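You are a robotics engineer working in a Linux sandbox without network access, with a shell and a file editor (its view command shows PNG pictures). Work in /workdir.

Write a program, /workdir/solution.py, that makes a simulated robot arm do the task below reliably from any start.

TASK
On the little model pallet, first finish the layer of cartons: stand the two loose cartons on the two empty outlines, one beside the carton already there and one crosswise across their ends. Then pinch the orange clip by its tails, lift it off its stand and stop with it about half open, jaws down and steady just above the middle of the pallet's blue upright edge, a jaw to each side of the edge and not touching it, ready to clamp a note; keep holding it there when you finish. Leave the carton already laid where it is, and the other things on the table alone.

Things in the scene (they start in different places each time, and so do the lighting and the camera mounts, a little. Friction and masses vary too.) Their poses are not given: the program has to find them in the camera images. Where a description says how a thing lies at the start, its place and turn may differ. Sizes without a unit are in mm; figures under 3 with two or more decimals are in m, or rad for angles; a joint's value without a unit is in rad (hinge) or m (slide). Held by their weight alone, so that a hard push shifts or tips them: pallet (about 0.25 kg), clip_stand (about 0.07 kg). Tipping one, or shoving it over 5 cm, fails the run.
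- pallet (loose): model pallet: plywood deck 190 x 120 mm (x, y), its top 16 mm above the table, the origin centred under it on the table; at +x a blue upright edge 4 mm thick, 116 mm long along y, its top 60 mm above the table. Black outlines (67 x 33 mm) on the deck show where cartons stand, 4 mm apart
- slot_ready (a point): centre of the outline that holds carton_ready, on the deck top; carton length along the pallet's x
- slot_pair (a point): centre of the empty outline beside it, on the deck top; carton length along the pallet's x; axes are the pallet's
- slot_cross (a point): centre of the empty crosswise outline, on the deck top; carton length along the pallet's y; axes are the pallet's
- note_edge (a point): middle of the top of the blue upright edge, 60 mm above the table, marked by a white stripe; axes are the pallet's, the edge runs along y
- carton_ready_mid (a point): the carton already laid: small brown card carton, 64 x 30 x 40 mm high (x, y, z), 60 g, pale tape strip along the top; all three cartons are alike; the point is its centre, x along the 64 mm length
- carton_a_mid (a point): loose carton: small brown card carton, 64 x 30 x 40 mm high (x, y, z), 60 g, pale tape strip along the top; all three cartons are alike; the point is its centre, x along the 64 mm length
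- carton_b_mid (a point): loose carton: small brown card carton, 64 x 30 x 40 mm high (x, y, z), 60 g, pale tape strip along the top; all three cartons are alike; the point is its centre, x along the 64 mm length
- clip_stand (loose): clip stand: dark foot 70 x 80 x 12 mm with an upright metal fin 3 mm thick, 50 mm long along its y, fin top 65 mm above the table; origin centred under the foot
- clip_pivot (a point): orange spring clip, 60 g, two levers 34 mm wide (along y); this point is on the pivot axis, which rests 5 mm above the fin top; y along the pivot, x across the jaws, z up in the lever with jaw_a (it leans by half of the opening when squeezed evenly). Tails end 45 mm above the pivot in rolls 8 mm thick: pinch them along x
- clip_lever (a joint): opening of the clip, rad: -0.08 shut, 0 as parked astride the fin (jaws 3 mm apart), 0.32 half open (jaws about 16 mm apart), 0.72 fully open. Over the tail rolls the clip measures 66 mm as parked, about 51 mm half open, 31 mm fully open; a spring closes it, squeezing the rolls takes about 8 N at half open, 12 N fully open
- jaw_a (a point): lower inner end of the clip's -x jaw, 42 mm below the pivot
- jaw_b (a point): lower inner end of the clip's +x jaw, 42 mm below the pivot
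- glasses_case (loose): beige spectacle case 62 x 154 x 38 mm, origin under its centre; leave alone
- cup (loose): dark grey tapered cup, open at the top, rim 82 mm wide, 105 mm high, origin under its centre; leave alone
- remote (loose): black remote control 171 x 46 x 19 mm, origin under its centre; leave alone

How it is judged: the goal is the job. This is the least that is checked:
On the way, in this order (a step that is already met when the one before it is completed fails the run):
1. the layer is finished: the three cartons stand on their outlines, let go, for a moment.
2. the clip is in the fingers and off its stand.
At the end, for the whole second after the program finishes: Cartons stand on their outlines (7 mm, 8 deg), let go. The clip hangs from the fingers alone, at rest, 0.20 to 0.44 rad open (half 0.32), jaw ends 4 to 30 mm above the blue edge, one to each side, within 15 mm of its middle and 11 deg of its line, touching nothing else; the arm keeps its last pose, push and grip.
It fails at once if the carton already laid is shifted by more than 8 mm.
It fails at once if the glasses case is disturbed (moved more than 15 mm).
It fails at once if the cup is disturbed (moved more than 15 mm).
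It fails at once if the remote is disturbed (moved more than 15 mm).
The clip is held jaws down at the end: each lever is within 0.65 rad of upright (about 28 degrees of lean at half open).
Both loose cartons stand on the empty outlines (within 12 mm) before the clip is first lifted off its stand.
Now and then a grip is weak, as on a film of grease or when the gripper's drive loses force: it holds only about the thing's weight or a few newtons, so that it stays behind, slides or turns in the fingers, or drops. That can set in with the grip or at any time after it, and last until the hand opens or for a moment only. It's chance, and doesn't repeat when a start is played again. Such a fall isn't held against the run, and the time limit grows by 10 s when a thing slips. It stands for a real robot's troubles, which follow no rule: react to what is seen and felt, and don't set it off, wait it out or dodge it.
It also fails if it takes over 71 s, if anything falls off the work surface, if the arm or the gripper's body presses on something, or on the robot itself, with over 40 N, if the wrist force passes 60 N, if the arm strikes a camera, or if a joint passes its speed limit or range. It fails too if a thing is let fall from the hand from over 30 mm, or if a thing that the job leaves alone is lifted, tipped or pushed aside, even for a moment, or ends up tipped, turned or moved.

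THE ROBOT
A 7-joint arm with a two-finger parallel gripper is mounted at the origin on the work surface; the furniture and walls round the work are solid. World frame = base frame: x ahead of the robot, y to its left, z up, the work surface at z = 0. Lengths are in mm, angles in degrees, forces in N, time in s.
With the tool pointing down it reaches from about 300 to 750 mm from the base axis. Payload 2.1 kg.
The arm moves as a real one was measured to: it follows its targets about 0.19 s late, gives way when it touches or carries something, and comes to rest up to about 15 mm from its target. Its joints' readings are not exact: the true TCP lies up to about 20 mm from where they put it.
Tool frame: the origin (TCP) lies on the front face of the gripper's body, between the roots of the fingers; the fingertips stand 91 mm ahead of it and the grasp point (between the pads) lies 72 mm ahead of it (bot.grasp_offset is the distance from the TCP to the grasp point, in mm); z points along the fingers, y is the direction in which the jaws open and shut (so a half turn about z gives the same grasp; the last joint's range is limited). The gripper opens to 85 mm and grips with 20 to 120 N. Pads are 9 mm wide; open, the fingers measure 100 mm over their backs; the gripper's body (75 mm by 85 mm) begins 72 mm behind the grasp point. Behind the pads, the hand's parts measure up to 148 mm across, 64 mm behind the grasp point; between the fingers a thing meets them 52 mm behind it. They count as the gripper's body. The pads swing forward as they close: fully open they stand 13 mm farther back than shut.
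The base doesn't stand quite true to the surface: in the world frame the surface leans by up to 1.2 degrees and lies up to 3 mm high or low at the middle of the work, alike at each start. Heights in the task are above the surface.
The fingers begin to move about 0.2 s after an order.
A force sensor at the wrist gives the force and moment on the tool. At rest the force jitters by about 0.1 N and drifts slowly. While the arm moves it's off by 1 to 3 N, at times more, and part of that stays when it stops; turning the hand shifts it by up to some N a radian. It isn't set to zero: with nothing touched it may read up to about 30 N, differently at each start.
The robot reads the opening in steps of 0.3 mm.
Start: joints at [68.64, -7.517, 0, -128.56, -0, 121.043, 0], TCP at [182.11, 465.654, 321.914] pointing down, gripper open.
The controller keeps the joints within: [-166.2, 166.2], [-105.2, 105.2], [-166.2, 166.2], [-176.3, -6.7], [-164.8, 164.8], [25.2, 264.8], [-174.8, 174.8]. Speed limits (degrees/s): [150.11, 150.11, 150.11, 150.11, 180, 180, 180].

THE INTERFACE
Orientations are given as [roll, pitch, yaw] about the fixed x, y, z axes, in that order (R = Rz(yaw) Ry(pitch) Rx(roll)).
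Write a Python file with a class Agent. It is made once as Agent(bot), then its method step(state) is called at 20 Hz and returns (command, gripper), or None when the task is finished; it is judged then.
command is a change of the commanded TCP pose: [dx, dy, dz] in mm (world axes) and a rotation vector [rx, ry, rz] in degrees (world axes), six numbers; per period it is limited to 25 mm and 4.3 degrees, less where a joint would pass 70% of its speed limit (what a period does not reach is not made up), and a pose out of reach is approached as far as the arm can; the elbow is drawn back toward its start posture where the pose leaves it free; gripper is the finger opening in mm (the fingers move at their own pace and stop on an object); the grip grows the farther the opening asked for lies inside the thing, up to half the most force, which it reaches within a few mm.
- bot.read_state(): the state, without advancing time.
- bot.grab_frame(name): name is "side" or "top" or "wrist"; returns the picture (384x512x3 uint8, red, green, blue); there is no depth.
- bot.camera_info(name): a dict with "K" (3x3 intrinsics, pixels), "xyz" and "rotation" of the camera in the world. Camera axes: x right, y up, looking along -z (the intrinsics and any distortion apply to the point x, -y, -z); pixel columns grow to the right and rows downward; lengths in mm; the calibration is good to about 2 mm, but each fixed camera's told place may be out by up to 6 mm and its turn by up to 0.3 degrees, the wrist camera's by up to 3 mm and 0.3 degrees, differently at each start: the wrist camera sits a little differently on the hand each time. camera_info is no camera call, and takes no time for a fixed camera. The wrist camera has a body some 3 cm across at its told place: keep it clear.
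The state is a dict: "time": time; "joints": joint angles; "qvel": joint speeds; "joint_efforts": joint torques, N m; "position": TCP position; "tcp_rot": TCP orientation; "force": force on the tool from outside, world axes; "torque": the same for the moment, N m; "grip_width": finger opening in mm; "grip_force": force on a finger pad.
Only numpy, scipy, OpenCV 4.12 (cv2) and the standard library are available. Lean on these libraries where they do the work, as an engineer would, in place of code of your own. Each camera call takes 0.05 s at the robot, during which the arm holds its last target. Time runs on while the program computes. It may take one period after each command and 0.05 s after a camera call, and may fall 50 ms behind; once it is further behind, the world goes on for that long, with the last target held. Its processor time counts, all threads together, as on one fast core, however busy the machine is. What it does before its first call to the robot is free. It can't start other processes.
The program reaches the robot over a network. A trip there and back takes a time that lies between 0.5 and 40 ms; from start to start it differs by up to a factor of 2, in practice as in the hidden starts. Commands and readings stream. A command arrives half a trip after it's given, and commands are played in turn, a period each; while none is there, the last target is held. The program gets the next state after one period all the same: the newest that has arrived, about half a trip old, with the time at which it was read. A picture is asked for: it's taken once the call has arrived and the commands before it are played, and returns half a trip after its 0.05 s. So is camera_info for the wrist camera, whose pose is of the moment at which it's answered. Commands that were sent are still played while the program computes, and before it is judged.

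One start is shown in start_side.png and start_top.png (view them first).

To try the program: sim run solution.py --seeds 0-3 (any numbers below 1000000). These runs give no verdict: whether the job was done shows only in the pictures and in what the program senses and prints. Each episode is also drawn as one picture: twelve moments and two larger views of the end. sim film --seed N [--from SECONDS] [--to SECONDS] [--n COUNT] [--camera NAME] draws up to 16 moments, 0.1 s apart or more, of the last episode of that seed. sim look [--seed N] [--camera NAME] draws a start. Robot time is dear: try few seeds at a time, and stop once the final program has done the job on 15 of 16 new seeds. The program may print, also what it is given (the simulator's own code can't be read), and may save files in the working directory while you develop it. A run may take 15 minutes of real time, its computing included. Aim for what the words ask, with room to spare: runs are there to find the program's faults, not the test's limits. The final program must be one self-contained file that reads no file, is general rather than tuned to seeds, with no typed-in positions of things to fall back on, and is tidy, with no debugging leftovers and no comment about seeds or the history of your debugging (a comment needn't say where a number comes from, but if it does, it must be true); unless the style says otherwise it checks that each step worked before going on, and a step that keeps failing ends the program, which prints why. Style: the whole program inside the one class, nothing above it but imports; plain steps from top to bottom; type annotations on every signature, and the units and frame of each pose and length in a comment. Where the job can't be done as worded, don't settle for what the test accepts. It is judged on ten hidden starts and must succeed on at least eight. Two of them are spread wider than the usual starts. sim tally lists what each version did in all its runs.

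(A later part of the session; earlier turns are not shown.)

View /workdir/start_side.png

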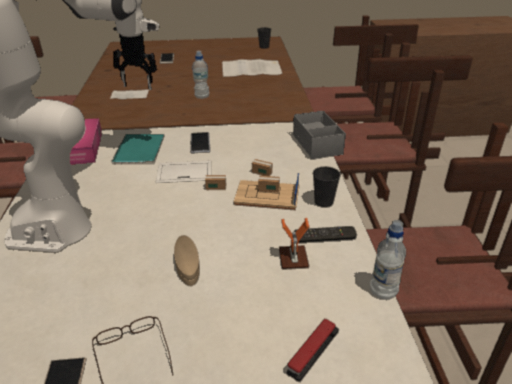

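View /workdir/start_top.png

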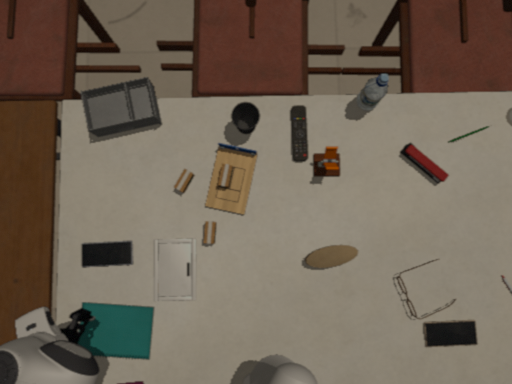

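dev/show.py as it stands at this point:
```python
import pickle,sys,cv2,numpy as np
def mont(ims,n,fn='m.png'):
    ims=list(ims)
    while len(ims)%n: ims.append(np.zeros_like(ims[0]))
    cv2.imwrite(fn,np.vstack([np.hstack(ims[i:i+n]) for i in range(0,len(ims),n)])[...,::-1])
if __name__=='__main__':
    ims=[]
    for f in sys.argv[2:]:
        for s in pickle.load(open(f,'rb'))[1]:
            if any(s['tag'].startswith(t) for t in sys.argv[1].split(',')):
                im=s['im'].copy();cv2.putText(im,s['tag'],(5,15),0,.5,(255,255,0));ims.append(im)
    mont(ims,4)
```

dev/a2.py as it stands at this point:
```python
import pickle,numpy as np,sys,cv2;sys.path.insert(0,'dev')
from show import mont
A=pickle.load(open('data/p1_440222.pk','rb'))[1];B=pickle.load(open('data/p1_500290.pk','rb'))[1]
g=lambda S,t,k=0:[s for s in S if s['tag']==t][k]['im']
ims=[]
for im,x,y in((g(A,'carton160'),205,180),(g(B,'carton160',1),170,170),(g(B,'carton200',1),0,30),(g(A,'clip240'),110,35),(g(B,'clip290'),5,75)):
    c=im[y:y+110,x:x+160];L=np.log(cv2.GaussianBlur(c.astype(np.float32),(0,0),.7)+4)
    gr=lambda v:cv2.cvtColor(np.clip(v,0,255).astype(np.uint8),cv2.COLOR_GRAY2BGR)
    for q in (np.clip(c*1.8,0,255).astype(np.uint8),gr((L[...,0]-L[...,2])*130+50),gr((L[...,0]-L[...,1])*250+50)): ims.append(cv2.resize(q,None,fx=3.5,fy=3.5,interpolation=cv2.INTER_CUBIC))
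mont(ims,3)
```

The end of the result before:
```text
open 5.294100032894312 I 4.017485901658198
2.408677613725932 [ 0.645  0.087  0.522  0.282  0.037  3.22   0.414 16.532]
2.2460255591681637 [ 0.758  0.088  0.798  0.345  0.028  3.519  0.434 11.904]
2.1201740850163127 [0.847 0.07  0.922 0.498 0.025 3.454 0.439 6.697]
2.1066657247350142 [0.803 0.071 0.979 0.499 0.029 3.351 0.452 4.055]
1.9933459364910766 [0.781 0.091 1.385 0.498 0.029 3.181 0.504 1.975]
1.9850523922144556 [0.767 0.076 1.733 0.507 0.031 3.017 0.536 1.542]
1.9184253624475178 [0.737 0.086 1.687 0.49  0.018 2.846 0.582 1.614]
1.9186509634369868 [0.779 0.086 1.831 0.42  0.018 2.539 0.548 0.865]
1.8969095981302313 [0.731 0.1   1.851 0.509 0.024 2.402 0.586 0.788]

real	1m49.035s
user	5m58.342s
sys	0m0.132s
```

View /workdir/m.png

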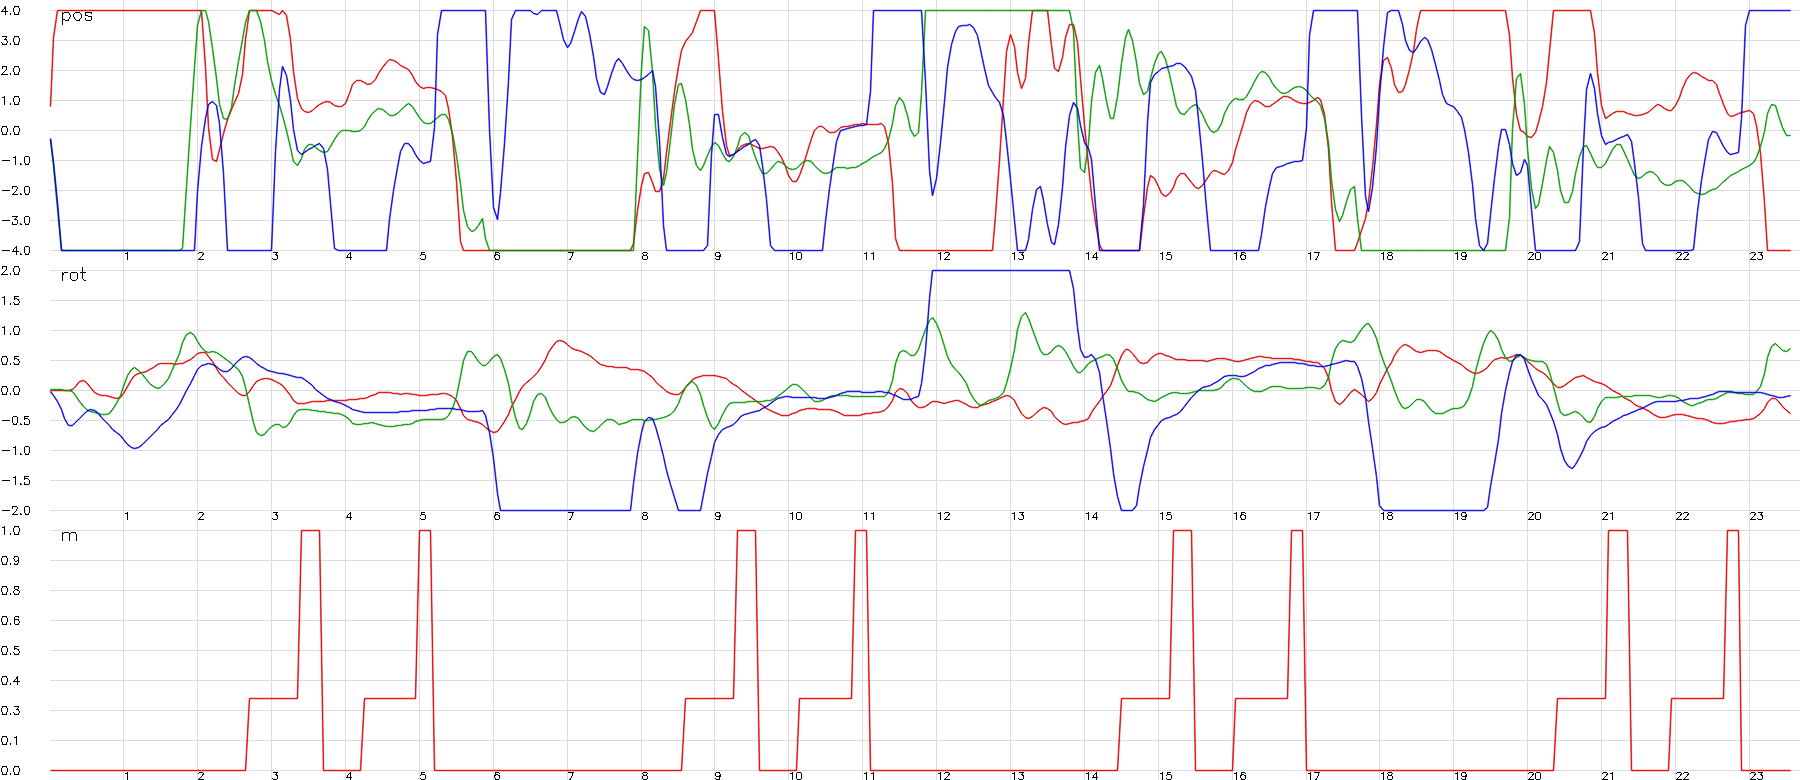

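```bash
cd /workdir; ls data; cat > dev/a2.py <<'E'
import pickle,numpy as np,sys,cv2,glob;sys.path.insert(0,'dev')
from show import mont
A,B=[pickle.load(open(f,'rb'))[1] for f in sorted(glob.glob('data/p2*'))]
g=lambda S,t,k=0:[s for s in S if s['tag']==t][k]['im']
ims=[]
for im,x,y,k in((g(A,'pal190'),80,90,1),(g(B,'clip240'),0,150,1),(g(B,'pal190'),80,90,1),(g(A,'clip240'),180,130,2)):
    c=im[y:y+200//k,x:x+320//k];L=np.log(cv2.GaussianBlur(c.astype(np.float32),(0,0),.7)+4)
    gr=lambda v:cv2.cvtColor(np.clip(v,0,255).astype(np.uint8),cv2.COLOR_GRAY2BGR)
    for q in (np.clip(c*1.7,0,255).astype(np.uint8),gr((2*L[...,0]-L[...,2]-L[...,1])*90/k+80/k)): ims.append(cv2.resize(q,(880,550),interpolation=cv2.INTER_CUBIC))
mont(ims,2)
E
python3 dev/a2.py
```

View /workdir/m.png

```text
p1_440222.pk
p1_500290.pk
p2_120582.pk
p2_20608.pk
plant.npy
top
wr
```

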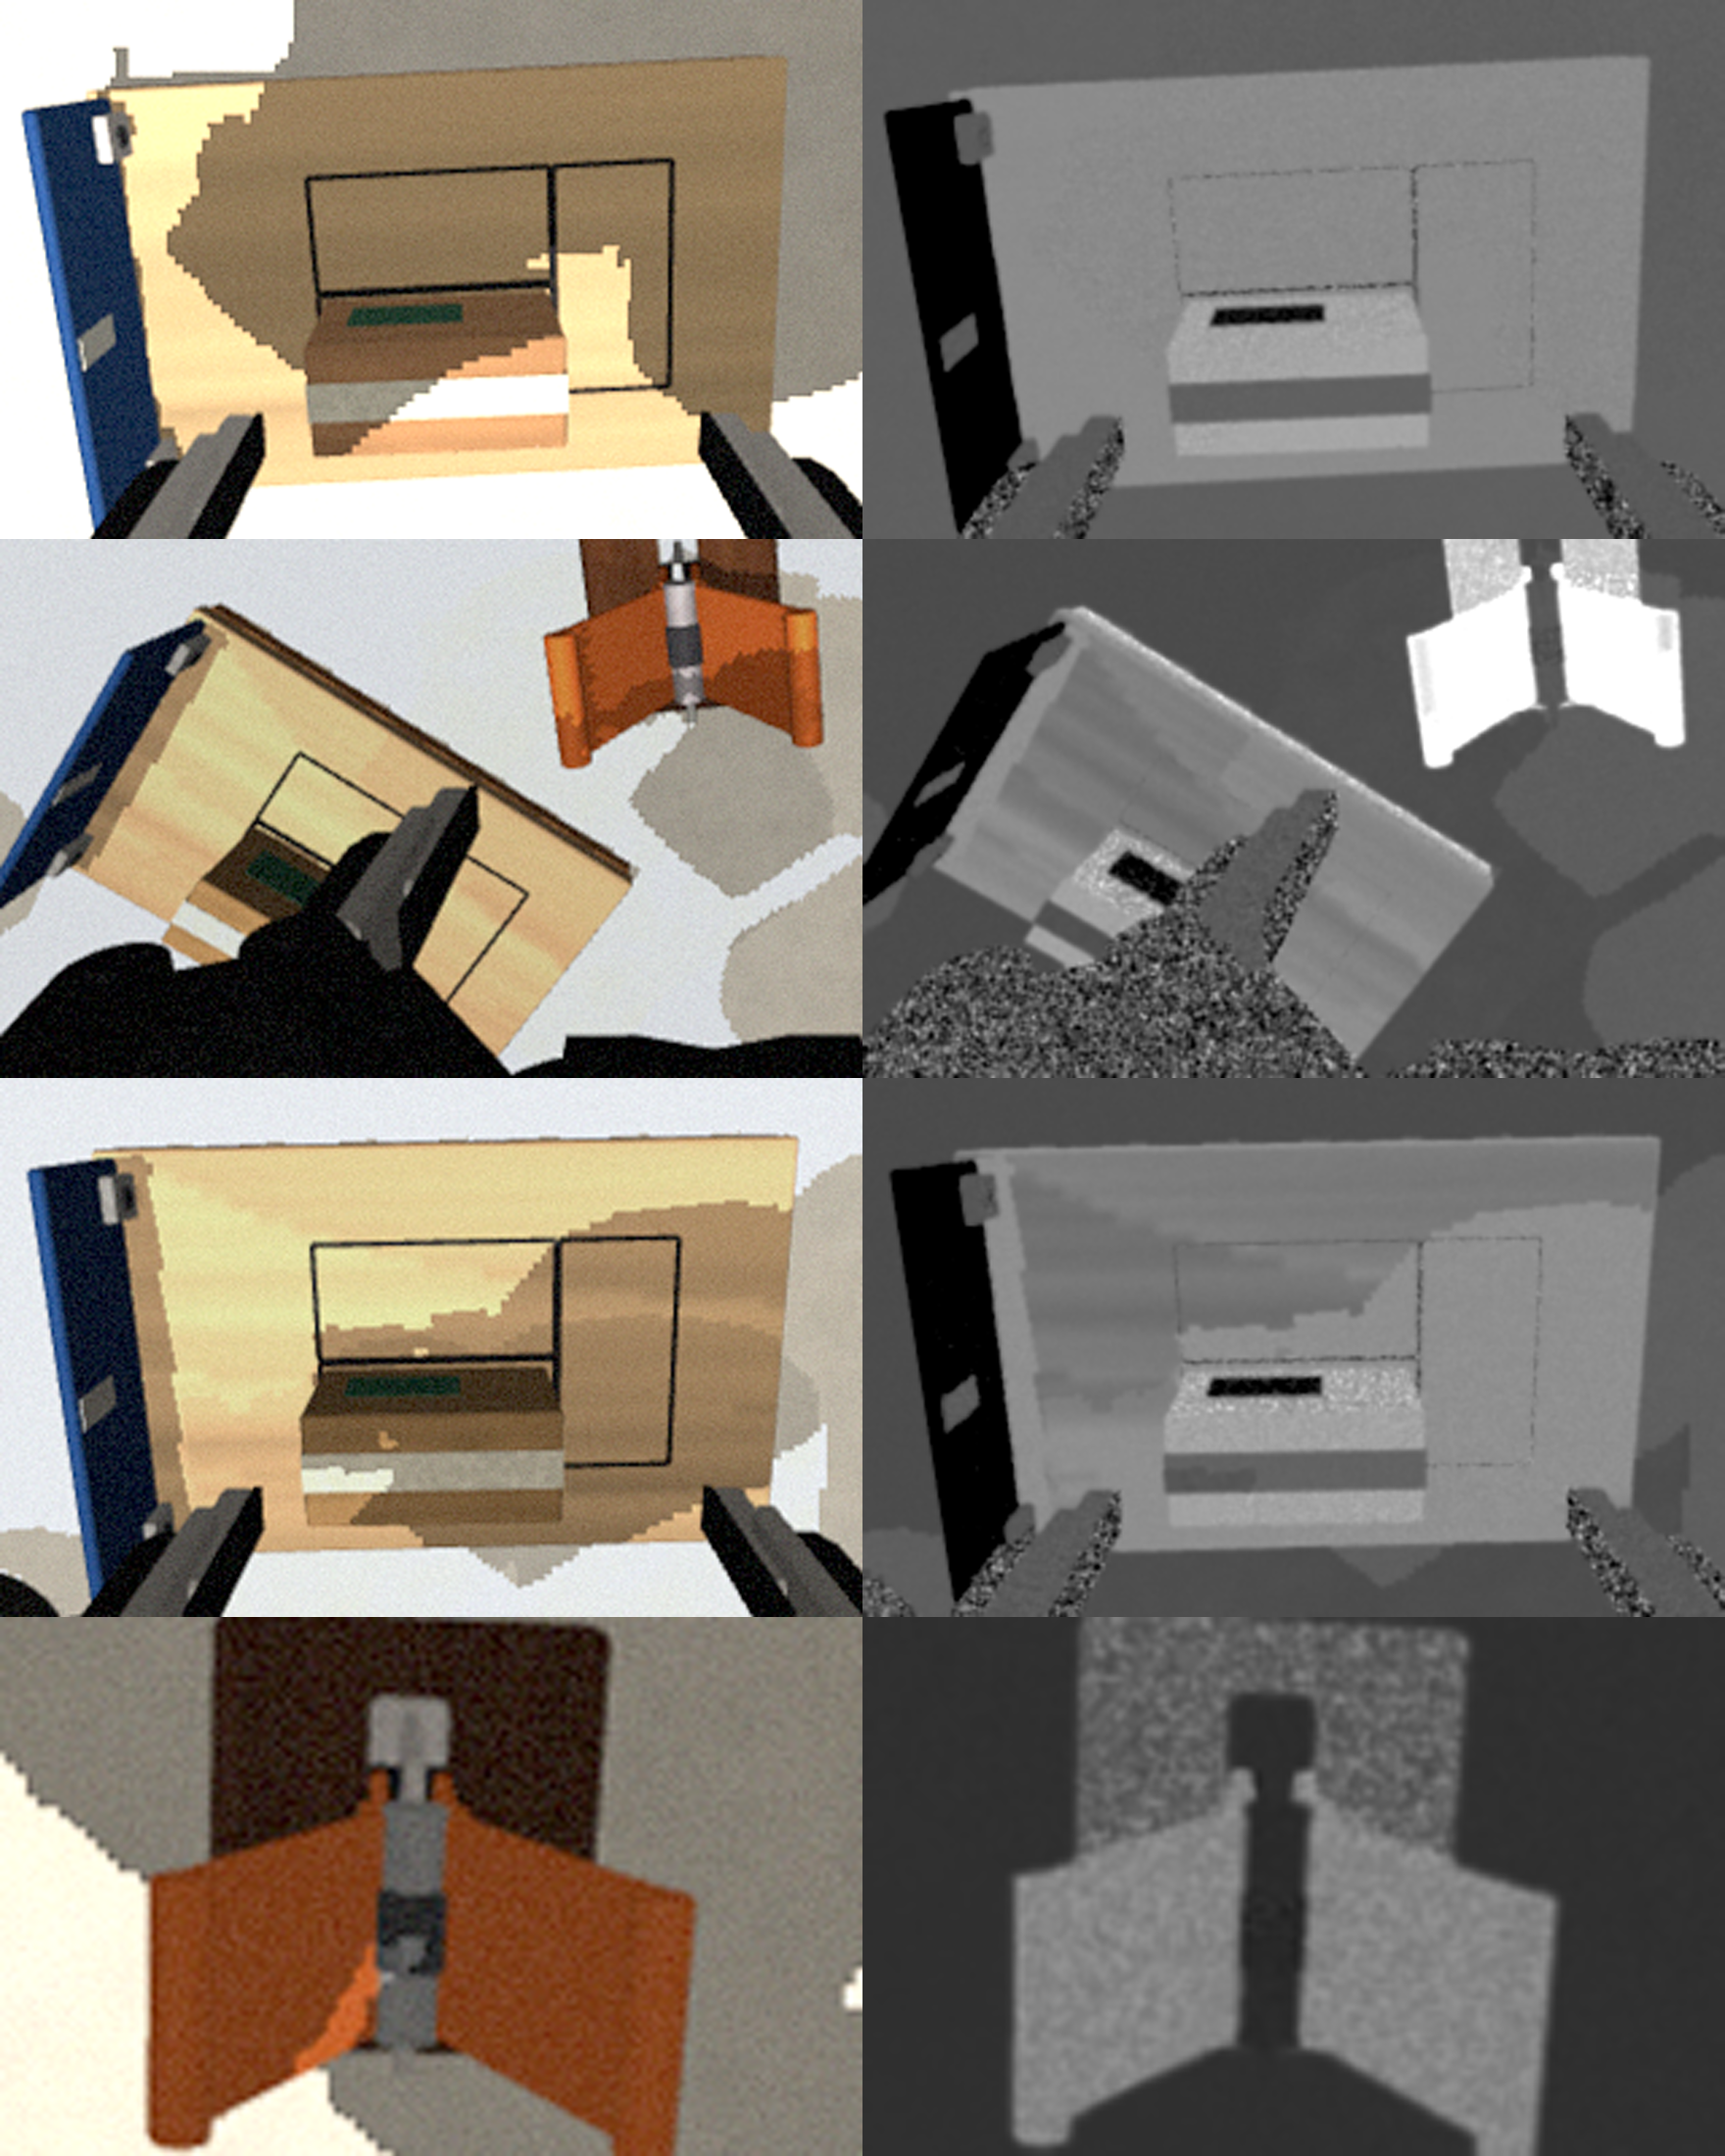

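```bash
cd /workdir; cat > dev/vis.py <<'E'
from itertools import product
from types import SimpleNamespace
from typing import Callable
import cv2, numpy as np
from scipy.optimize import least_squares
from scipy.spatial.transform import Rotation
class V:
    CARTON=np.array([32.,15,20]);TAPE=5.3
    X0,X1,X2=43.,-25.,-59.;BX=93.;BAR=4.2;PL=(4,2,26,41.)
    @staticmethod
    def pose(xyz=(0,0,0),rpy=(0,0,0)):
        T=np.eye(4);T[:3,:3]=Rotation.from_euler('xyz',rpy,degrees=True).as_matrix();T[:3,3]=xyz;return T
    @staticmethod
    def apply(T,p): return p@T[:3,:3].T+T[:3,3]
    def project(s,view,p):
        h=s.apply(view.P,p);return h[...,:2]/h[...,2:]
    def view(s,im,info):
        cam=s.pose(info['xyz'],info['rotation']);P=info['K']@np.diag([1,-1,-1])@np.linalg.inv(cam)[:3]
        r,g,b=cv2.split(np.log(im.astype(np.float32)+6))
        return SimpleNamespace(P=P,eye=cam[:3,3],im=im,warm=cv2.GaussianBlur(2*r-g-b,(0,0),.9),light=cv2.GaussianBlur(r+g,(0,0),.8),free=np.ones(r.shape,np.uint8))
    @staticmethod
    def box_outline(c,half,eye,sign=1):
        c,half=np.array(c,float),np.array(half,float);E=[]
        for i,sj,sk in product(range(3),(-1,1),(-1,1)):
            j,k=(i+1)%3,(i+2)%3
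            if (sj*(eye[j]-c[j])>half[j])!=(sk*(eye[k]-c[k])>half[k]):
                a=np.zeros(3);a[j],a[k]=sj,sk;d=np.eye(3)[i]
                E.append((c+half*(a-d),c+half*(a+d),-sign*half*a,0))
        return E
    def carton(s,eye):
        E=[]
        for a,b,w,k in s.box_outline((0,0,0),s.CARTON,eye):
            if a[1]!=b[1] and a[2]>0: E+=[(a,a*[1,.35,1],w,k),(b*[1,.35,1],b,w,k)]
            else: E.append((a,b,w,k))
        return E+[((-32,y*s.TAPE,20),(32,y*s.TAPE,20),(0,y,0),0) for y in (-1,1)]
    def pallet(s,eye):
        E=[e for e in s.box_outline((0,0,8),(95,60,8),eye) if e[0][2]>0 and e[0][0]<0]
        E+=s.box_outline((s.BX,0,38),(2,58,22),eye,-1)
        L=[((s.X0+1.5,-33.5),(s.X0+1.5,33.5)),((s.X1+2,-33.5),(s.X1+2,33.5)),((s.X2+2.5,-33.5),(s.X2+2.5,33.5))]+[((s.X0,y),(x,y)) for x,y in ((s.X2+2.5,-33.5),(s.X1+2,0),(s.X2+2.5,33.5))]
        return E+[((*a,16),(*b,16),(1,1,0),1) for a,b in L]
    def clip(s,eye,opening=0):
        E=[]
        for side in (-1,1):
            T=s.pose(rpy=(0,-side*np.degrees(opening)/2,0));at=lambda x,y,z:s.apply(T,np.array([side*x,y,z]))
            for c,r,sg,lo in ((at(29,0,45),4,-1,17),(np.zeros(3),s.BAR,1,15)):
                d=eye-c;n=side*np.array([d[2],0,-d[0]])/np.hypot(d[0],d[2])
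                E.append((c+r*n-[0,lo,0],c+r*n+[0,lo,0],sg*n,0))
            for y in (-17,17):
                z=s.PL
                E.append((at(z[0]+(z[2]-z[0])*.3,y,z[1]+(z[3]-z[1])*.3),at(z[2],y,z[3]),(0,-y,0),0))
        return E
    def samples(s,model,T,view):
        E=model(s.apply(np.linalg.inv(T),view.eye));rows=[]
        for i,(a,b,w,k) in enumerate(E):
            a,b=np.array(a,float),np.array(b,float);L=np.linalg.norm(b-a);n=max(int(L/4),1)
            u=(np.arange(n)[:,None]+1)/(n+1)
            rows.append(np.c_[a+u*(b-a),np.tile(np.r_[(b-a)/L,w/np.linalg.norm(w),k,i],(n,1))])
        S=np.vstack(rows);p=S[:,:3]
        uv,ahead,aside=(s.project(view,s.apply(T,q)) for q in (p,p+S[:,3:6],p+S[:,6:9]))
        t=ahead-uv;t/=np.linalg.norm(t,axis=1,keepdims=True);n=t[:,::-1]*[-1,1];n*=np.sign(((aside-uv)*n).sum(1))[:,None]
        ok=cv2.remap(view.free,uv[None].astype(np.float32),None,cv2.INTER_NEAREST)[0]>0
        return p[ok],uv[ok],n[ok],S[ok,9]>0,S[ok,10]
    def edges_near(s,view,uv,n,line,reach):
        d=np.arange(-reach-3,reach+3.1,.5);t=n[:,::-1]*[-1,1]
        g=(uv[:,None,None]+n[:,None,None]*d[None,None,:,None]+t[:,None,None]*np.array([-2,0,2.])[None,:,None,None]).astype(np.float32)
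        w,l=(cv2.remap(f,g.reshape(len(uv),-1,2),None,cv2.INTER_LINEAR,borderMode=cv2.BORDER_REPLICATE).reshape(g.shape[:3]).mean(1) for f in (view.warm,view.light))
        r=np.where(line[:,None],(np.minimum(l[:,:-10],l[:,10:])+(l[:,:-10]+l[:,10:])/2)*.2-.4*l[:,5:-5],w[:,7:-3]-w[:,3:-7]);d=d[6:-6]
        lo,mid,hi=r[:,:-2],r[:,1:-1],r[:,2:]
        strength=np.clip((mid-.04)/.12,0,1)*((mid>=lo)&(mid>hi))
        k=(strength*(1+.2*np.minimum(mid,1))*np.exp(-.5*(d/reach)**2)).argmax(1);i=np.arange(len(uv))
        return d[k]+.25*(lo-hi)[i,k]/np.minimum((lo-2*mid+hi)[i,k],-1e-6)*(strength[i,k]>0),strength[i,k]
    def fit(s,view,model,T0,spread):
        x=np.zeros(6);mk=lambda x:T0@s.pose(x[:3]*spread[:3],x[3:]*spread[3:])
        for reach in (7,4,2.5,2):
            p,uv,n,line,ids=s.samples(model,mk(x),view)
            if len(p)<12: return T0,0.
            off,w=s.edges_near(view,uv,n,line,reach)
            def res(x):
                e=((s.project(view,s.apply(mk(x),p))-uv)*n).sum(1)-off;c=reach/4
                return np.r_[w*e/np.sqrt(1+(e/c)**2),x*.7]
            x=least_squares(res,x,method='lm',ftol=1e-3,max_nfev=60).x
        e=((s.project(view,s.apply(mk(x),p))-uv)*n).sum(1)-off
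        s.dbg=(p,uv,n,e,w,ids)
        return mk(x),float(np.mean(w*(abs(e)<1.2)))
    def search(s,view,model,T0,radius,turn):
        blur=cv2.GaussianBlur(view.warm,(0,0),2.);grad=np.dstack([cv2.Sobel(blur,cv2.CV_32F,1,0),cv2.Sobel(blur,cv2.CV_32F,0,1)])*view.free[...,None]
        u=np.arange(-radius,radius+1,3.);sh=np.array(list(product(u,u,[0.])));best=[]
        for a in np.arange(-turn,turn+1,4):
            T=s.pose(T0[:3,3])@s.pose(rpy=(0,0,a))@s.pose(-T0[:3,3])@T0
            p,uv,n,line,_=s.samples(model,T,view);p,n=p[~line][::2],n[~line][::2]
            g=cv2.remap(grad,s.project(view,s.apply(T,p)+sh[:,None]).astype(np.float32),None,cv2.INTER_LINEAR)
            sc=np.tanh((g*n).sum(2)/.5).mean(1);best.append((sc.max(),s.pose(sh[sc.argmax()])@T))
        return max(best,key=lambda b:b[0])[1]
    def draw(s,view,model,T):
        im=cv2.resize(np.clip(view.im*1.6,0,255).astype(np.uint8),None,fx=2,fy=2,interpolation=cv2.INTER_CUBIC)
        p,uv,n,line,_=s.samples(model,T,view);off,w=s.edges_near(view,uv,n,line,2)
        for q,o,ww in zip(uv,off,w): cv2.circle(im,tuple(np.round((q*2+.5)*8).astype(int)),10,(0,255,0) if ww>.5 and abs(o)<1.2 else (255,0,255),-1,cv2.LINE_AA,3)
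        return im
E
cat > dev/t1.py <<'E'
import sys;sys.path.insert(0,'dev')
from vis import *
from show import mont
import pickle,glob,time
np.set_printoptions(precision=1,suppress=True,linewidth=200)
s=V();ims=[]
for f in sorted(glob.glob('data/p[12]*')):
    _,S,(p,c,k)=pickle.load(open(f,'rb'));ci=0
    for sh in S:
        t=sh['tag']
        if t.startswith('carton'): q=c[ci//2];ci+=1;m=s.carton;T=s.pose((q[0],q[1],20),(0,0,q[2]))
        elif t.startswith('pal') and 'p2' in f: m=s.pallet;T=s.pose((p[0],p[1],0),(0,0,p[2]))
        elif t.startswith('clip'): m=s.clip;T=s.pose((k[0],k[1],70),(0,0,k[2]))
        else: continue
        v=s.view(sh['im'],sh['info']);t0=time.time();T1=s.search(v,m,T,30,12);t1=time.time();T2,sc=s.fit(v,m,T1,np.array([10,10,10,1.5,1.5,5]));T2,sc=s.fit(v,m,T2,np.array([10,10,10,1.5,1.5,5]));t2=time.time()
        P,uv,n,e,w,ids=s.dbg
        print(f[5:10],t,T[:3,3],T2[:3,3],Rotation.from_matrix(T2[:3,:3]).as_euler('xyz',degrees=True),'%.2f %.3f %.3f'%(sc,t1-t0,t2-t1),np.array([np.median((e*(n.sum(1) if m==s.pallet else 1))[(ids==i)&(w>0)]) for i in np.unique(ids[w>0])]))
        u=np.clip((s.project(v,T2[:3,3])*2).astype(int),[250,180],[774,588]);ims.append(s.draw(v,m,T2)[u[1]-180:u[1]+180,u[0]-250:u[0]+250])
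mont(ims[2:6]+ims[8:],4)
E
python3 dev/t1.py
```

View /workdir/m.png

```text
p1_44 carton200 [440. 230.  20.] [458.7 229.6  24.2] [ 0.3 -1.1 56.9] 1.00 0.013 0.017 [-0.5 -0.   0.2  0.2  0.7  0.6 -0.   0.  -0.1 -0. ]
p1_44 carton160 [440. 230.  20.] [457.9 229.9  25.7] [-0.2 -1.  57.1] 1.00 0.012 0.018 [-0.9  0.   0.1  0.1  0.5  0.3  0.  -0.  -0.1 -0. ]
p1_44 carton200 [522.5 382.5  20. ] [539.4 384.4  27.4] [ -0.9   0.2 142.7] 1.00 0.012 0.017 [-0.6 -0.   0.4  0.2  0.3  0.3 -0.  -0.  -0.1 -0. ]
p1_44 carton160 [522.5 382.5  20. ] [538.4 384.7  28.7] [ -1.2   0.3 142.7] 1.00 0.012 0.019 [-1.  -0.   0.2  0.2  0.2  0.4 -0.  -0.  -0.   0. ]
p1_44 clip290 [ 512.5 -322.5   70. ] [ 524.4 -335.    73.4] [ 0.4 -0.4 -2. ] 0.95 0.009 0.020 [ 0.  -0.2 -0.2 -0.2  0.1 -0.9 -0.7 -0.1]
p1_44 clip240 [ 512.5 -322.5   70. ] [ 524.6 -334.7   75.1] [ 0.6 -0.5 -2.1] 0.93 0.009 0.021 [ 0.1 -0.2 -0.2 -0.7  0.1 -1.2 -0.8 -0.1]
p1_50 carton200 [650.  277.5  20. ] [657.  278.7  28.9] [-0.7 -1.4 22.4] 1.00 0.012 0.016 [ 0.  -0.4  0.2  0.3  0.6  0.4 -0.  -0.   0.  -0.1]
p1_50 carton160 [650.  277.5  20. ] [656.4 278.7  30.2] [-0.4 -1.3 22.6] 1.00 0.012 0.019 [ 0.1 -0.8  0.2  0.4  0.4  0.3 -0.  -0.  -0.  -0. ]
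p1_50 carton200 [447.5 227.5  20. ] [456.8 230.   25.7] [ -0.1   0.4 171. ] 1.00 0.012 0.018 [-0.1  0.1  0.5  0.5  1.1  1.  -0.  -0.  -0.2 -0. ]
p1_50 carton160 [447.5 227.5  20. ] [456.2 230.1  27.9] [ -0.4   0.6 171.1] 1.00 0.012 0.018 [-0.6  0.   0.4  0.3  0.9  0.7 -0.  -0.  -0.1 -0. ]
p1_50 clip290 [ 567.5 -297.5   70. ] [ 572.4 -305.2   75.5] [-0.3 -1.6 -2.2] 0.82 0.009 0.017 [-0.1 -0.1 -0.9 -0.3  0.  -0.5  0.  -0. ]
p1_50 clip240 [ 567.5 -297.5   70. ] [ 572.8 -304.6   78.1] [-0.6 -1.8 -2.1] 0.73 0.009 0.019 [-0.   0.1 -0.1  1.4 -0.4  0.1  0. ]
p2_12 carton200 [650.  277.5  20. ] [657.  278.2  27.6] [-1.  -1.1 22.4] 1.00 0.012 0.016 [ 0.  -0.3  0.5  0.7  0.7  0.6  0.   0.   0.  -0.3]
p2_12 carton160 [650.  277.5  20. ] [656.3 278.8  29.7] [-0.5 -1.1 22.6] 1.00 0.012 0.019 [ 0.  -0.7  0.2  0.6  0.4  0.3 -0.  -0.1 -0.  -0.1]
p2_12 pal260 [582.5 120.    0. ] [591.7 117.1   7. ] [ 0.6 -2.   2.3] 0.75 0.018 0.025 [-0.   0.   0.3  0.1  0.1 -0.3  0.6 -0.2 -2.  -2.  -1.   0.6  0.  -0.4]
p2_12 pal190 [582.5 120.    0. ] [589.7 117.9   7.9] [ 0.5 -2.   2.4] 0.65 0.018 0.029 [-0.   0.   0.2  0.1 -0.3  1.8 -0.1 -0.4 -0.3  0.8 -0.1 -0.8]
p2_12 pal190b [582.5 120.    0. ] [587.6 115.2  10.1] [ 0.6 -0.8  2.7] 0.72 0.021 0.032 [-0.1 -0.   1.5 -0.1  0.6  2.1  0.  -0.8 -0.2  0.2  0.2  0.2 -0.4]
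p2_12 pal290b [582.5 120.    0. ] [589.9 114.3  14.5] [ 1.2 -4.5  3.2] 0.64 0.020 0.036 [-0.1  1.  -0.  -0.1 -1.7  2.   0.3  0.   0.2  0.5  0.7]
p2_12 clip290 [ 567.5 -297.5   70. ] [ 567.7 -308.3   78. ] [ 0.1  0.2 -2.9] 0.97 0.010 0.020 [-0.1 -0.   0.   0.1 -0.  -1.   0.2  0.1]
p2_12 clip240 [ 567.5 -297.5   70. ] [ 567.4 -307.8   77.9] [ 0.1  0.2 -2.6] 0.93 0.009 0.020 [-0.1 -0.1  0.3  0.1 -0.1 -1.3  0.4  0.1]
p2_20 carton200 [470. 375.  20.] [483.9 379.6  30.3] [ -0.6  -0.1 147.7] 1.00 0.012 0.018 [-0.3 -0.   0.5  0.4  0.6  0.9 -0.   0.  -0.2 -0. ]
p2_20 carton160 [470. 375.  20.] [483.3 379.6  31.8] [ -1.1   0.3 147.6] 1.00 0.013 0.022 [-0.8 -0.   0.4  0.6  0.6  0.8 -0.  -0.  -0.1 -0. ]
p2_20 pal260 [607.5 -20.    0. ] [614.6 -24.4   7. ] [ 0.6 -2.1 -5.4] 0.72 0.018 0.028 [ 0.   0.  -1.3  0.9  0.2 -0.5  0.2 -1.4 -0.5  0.2 -0.2 -0.8]
p2_20 pal190 [607.5 -20.    0. ] [613.6 -23.2   7.5] [ 0.1 -1.8 -5.2] 0.69 0.019 0.028 [-0.  -0.  -0.1  0.3 -0.3  0.5 -0.1  0.8 -1.6  0.8  0.  -0.6]
p2_20 pal190b [607.5 -20.    0. ] [610.4 -23.5  10. ] [-0.2 -1.1 -4.9] 0.75 0.020 0.027 [-0.1  0.   0.2 -0.2 -0.5  0.1 -1.1  0.6 -0.5 -0.1  0.2  0.3 -0.  -0.3]
p2_20 pal290b [607.5 -20.    0. ] [616.1 -26.4   9.5] [-1.4 -1.4 -5. ] 0.74 0.020 0.036 [-0.   0.  -0.   1.7 -0.7  0.4 -0.2  0.9 -2.   0.2 -0.2 -0.2]
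p2_20 clip290 [ 550. -180.   70.] [ 554.9 -187.9   79.8] [ 0.2  0.3 36.1] 0.98 0.010 0.020 [-0.  -0.2  0.3  0.1 -0.  -1.  -0.1 -0. ]
p2_20 clip240 [ 550. -180.   70.] [ 554.8 -187.5   79.8] [-0.3  0.4 36.1] 0.93 0.010 0.020 [-0.1 -0.1  0.2  0.1 -0.  -1.2  0.1  0. ]
```

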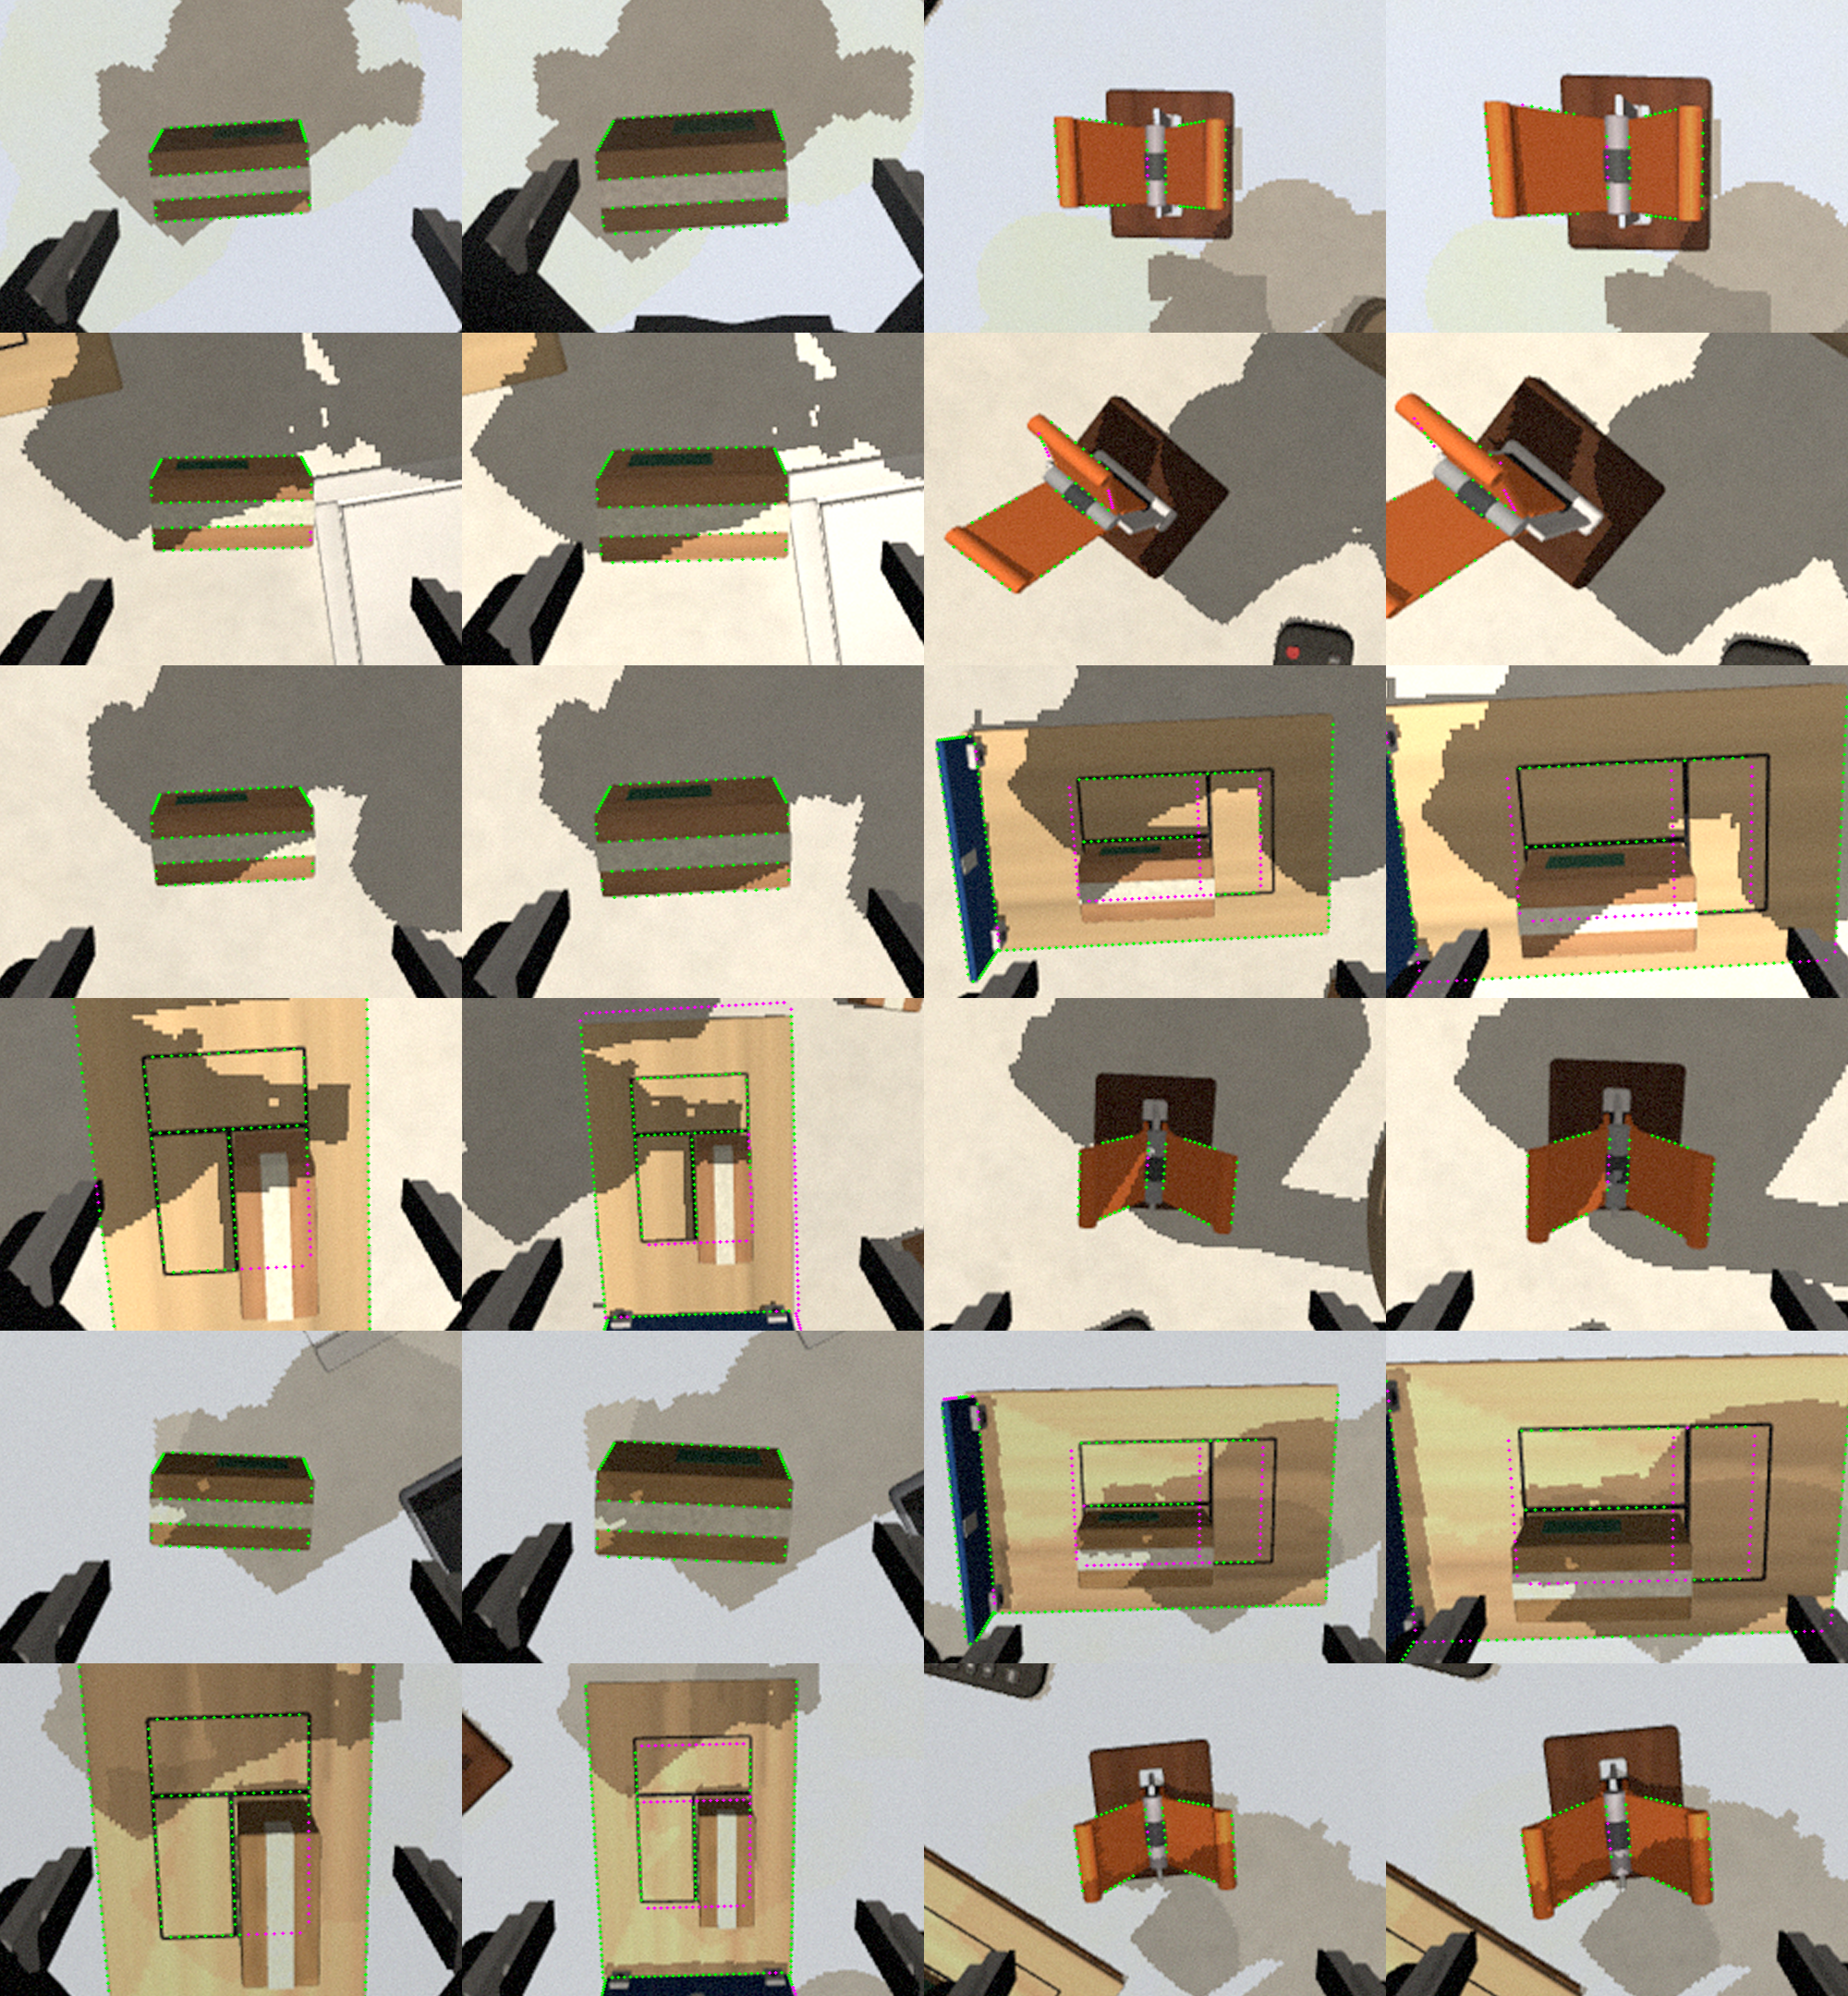

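```bash
cd /workdir; python3 - <<'E'
s=open('dev/vis.py').read()
a=s.index("        L=[((s.X0");b=s.index("        return E+[((*a,16)")
s=s[:a]+"        L=[((x,-s.YO),(x,s.YO)) for x in (s.X0,s.X1,s.X2)]+[((s.X0,y),(x,y)) for x,y in ((s.X2,-s.YO),(s.X1,0),(s.X2,s.YO))]\n"+s[b:]
s=s.replace("X0,X1,X2=43.,-25.,-59.;","X0,X1,X2,YO=39.,-29.,-63.,33.5;").replace("c=reach/4","c=max(reach/4,1)").replace("if e[0][2]>0 and e[0][0]<0]","if e[0][2]==e[1][2] and e[0][0]<0]")
open('dev/vis.py','w').write(s)
E
cat > dev/t2.py <<'E'
import sys;sys.path.insert(0,'dev')
from vis import *
import pickle,glob,time
np.set_printoptions(precision=2,suppress=True,linewidth=200)
s=V();D={'carton':[],'pallet':[],'clip':[]};SP=np.array([10,10,10,1.5,1.5,5])
for f in sorted(glob.glob('data/p[12]*')):
    _,S,(p,c,k)=pickle.load(open(f,'rb'));ci=0
    for sh in S:
        t=sh['tag']
        if t.startswith('carton'): q=c[ci//2];ci+=1;m=s.carton;T=s.pose((q[0],q[1],28),(0,0,q[2]))
        elif t.startswith('pal') and 'p2' in f: m=s.pallet;T=s.pose((p[0],p[1],8),(0,0,p[2]))
        elif t.startswith('clip') and 'p1_50' not in f: m=s.clip;T=s.pose((k[0],k[1],78),(0,0,k[2]))
        else: continue
        v=s.view(sh['im'],sh['info']);T1=s.search(v,m,T,30,12);D[m.__name__].append([v,s.fit(v,m,T1,SP)[0],f[5:10]+t])
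def adjust(name,setp,g0):
    m=getattr(s,name);g=np.array(g0,float);N=len(g)
    for it in range(3):
        setp(g);obs=[]
        for v,T,_ in D[name]:
            p,uv,n,line,ids=s.samples(m,T,v);off,w=s.edges_near(v,uv,n,line,3);J=[]
            for j in range(N):
                setp(g+.01*np.eye(N)[j]);p2=s.samples(m,T,v)[0];J.append((p2-p)/.01 if p2.shape==p.shape else p*0)
            setp(g);obs.append((p,uv,n,off,w,np.array(J),ids))
        def res(x):
            r=[x[:N]*.3]
            for i,((v,T,_),(p,uv,n,off,w,J,ids)) in enumerate(zip(D[name],obs)):
                y=x[N+6*i:N+6*i+6];r+=[w*(((s.project(v,s.apply(T@s.pose(y[:3],y[3:]),p+np.tensordot(x[:N],J,1)))-uv)*n).sum(1)-off),(Rotation.from_matrix(T[:3,:3]).as_euler('xyz',degrees=True)[:2]+y[3:5])*.5]
            return np.concatenate(r)
        o=least_squares(res,np.zeros(N+6*len(obs)),loss='cauchy',f_scale=.5,max_nfev=30);g+=o.x[:N]
        for i,d in enumerate(D[name]): d[1]=d[1]@s.pose(o.x[N+6*i:N+6*i+3],o.x[N+6*i+3:N+6*i+6])
        print(name,g,np.median(abs(o.fun)))
    setp(g)
    for v,T,t in D[name]: print('  ',t,T[:3,3],Rotation.from_matrix(T[:3,:3]).as_euler('xyz',degrees=True))
def a(g): s.TAPE=g[0];s.CARTON=np.array([32,g[1],g[2]]) ;s.H=g[2]
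def b(g): s.X0,s.X1,s.X2,s.YO,s.BX=g
def c(g): s.BAR=g[0];s.PL=(g[1],2,g[2],41)
adjust('carton',a,[5.3,15.01,20.01]);adjust('pallet',b,[39,-29,-63,33.5,93]);adjust('clip',c,[4.2,4,26])
E
python3 dev/t2.py
```

```text
carton [ 5.33 14.34 20.37] 0.10546487185648672
carton [ 5.33 14.33 20.41] 0.09529316633453866
carton [ 5.33 14.33 20.4 ] 0.09518572657984553
   p1_44carton200 [458.03 229.97  25.88] [ 0.82 -0.85 56.87]
   p1_44carton160 [457.47 230.14  26.29] [ 0.51 -0.95 57.11]
   p1_44carton200 [539.02 383.91  28.58] [ -0.21   0.26 142.63]
   p1_44carton160 [538.19 384.36  28.95] [ -0.4    0.37 142.58]
   p1_50carton200 [657.19 278.03  30.87] [-1.07 -1.28 22.42]
   p1_50carton160 [656.58 278.2   31.14] [-1.07 -1.3  22.54]
   p1_50carton200 [456.55 229.09  28.74] [  0.26   0.77 170.94]
   p1_50carton160 [455.97 229.34  29.44] [  0.13   0.96 170.93]
   p2_12carton200 [657.26 277.45  30.18] [-1.31 -0.96 22.52]
   p2_12carton160 [656.49 278.21  30.79] [-1.14 -1.18 22.57]
   p2_20carton200 [483.39 378.95  32.53] [ -0.28   0.22 147.48]
   p2_20carton160 [482.91 379.04  32.99] [ -0.48   0.29 147.6 ]
pallet [ 38.49 -29.   -63.39  33.79  91.26] 0.19712595370509367
pallet [ 38.03 -29.76 -63.69  33.76  90.62] 0.14672836935938915
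pallet [ 37.98 -29.82 -63.74  33.75  90.48] 0.13024288988559787
   p2_12pal260 [592.77 115.88  10.65] [-0.7  -2.07  2.41]
   p2_12pal190 [590.85 116.8   10.75] [-0.47 -2.12  2.55]
   p2_12pal190b [594.88 115.6    9.93] [ 0.7  -0.83  2.65]
   p2_12pal290b [596.63 113.67   9.08] [ 0.09 -1.36  2.47]
   p2_20pal260 [615.52 -25.36   9.99] [-0.98 -1.72 -5.17]
   p2_20pal190 [614.56 -24.27  10.  ] [-0.62 -1.46 -5.01]
   p2_20pal190b [617.57 -24.13   9.89] [-0.15 -1.15 -4.92]
   p2_20pal290b [618.94 -26.56   8.99] [-0.93 -1.63 -5.06]
clip [ 4.72  5.55 26.08] 0.162498142965381
clip [ 4.71  5.82 26.03] 0.15519788470533283
clip [ 4.7   5.89 26.06] 0.15292570338441291
   p1_44clip290 [ 524.81 -335.27   72.97] [-0.21 -0.88 -1.74]
   p1_44clip240 [ 525.05 -335.12   74.68] [-0.25 -1.04 -1.72]
   p2_12clip290 [ 568.18 -307.82   78.28] [ 0.62 -0.4  -2.72]
   p2_12clip240 [ 567.83 -307.28   78.12] [ 0.72 -0.35 -2.66]
   p2_20clip290 [ 554.87 -187.14   79.79] [ 1.05 -0.23 36.14]
   p2_20clip240 [ 554.78 -186.7    79.74] [ 0.58 -0.21 36.13]
```

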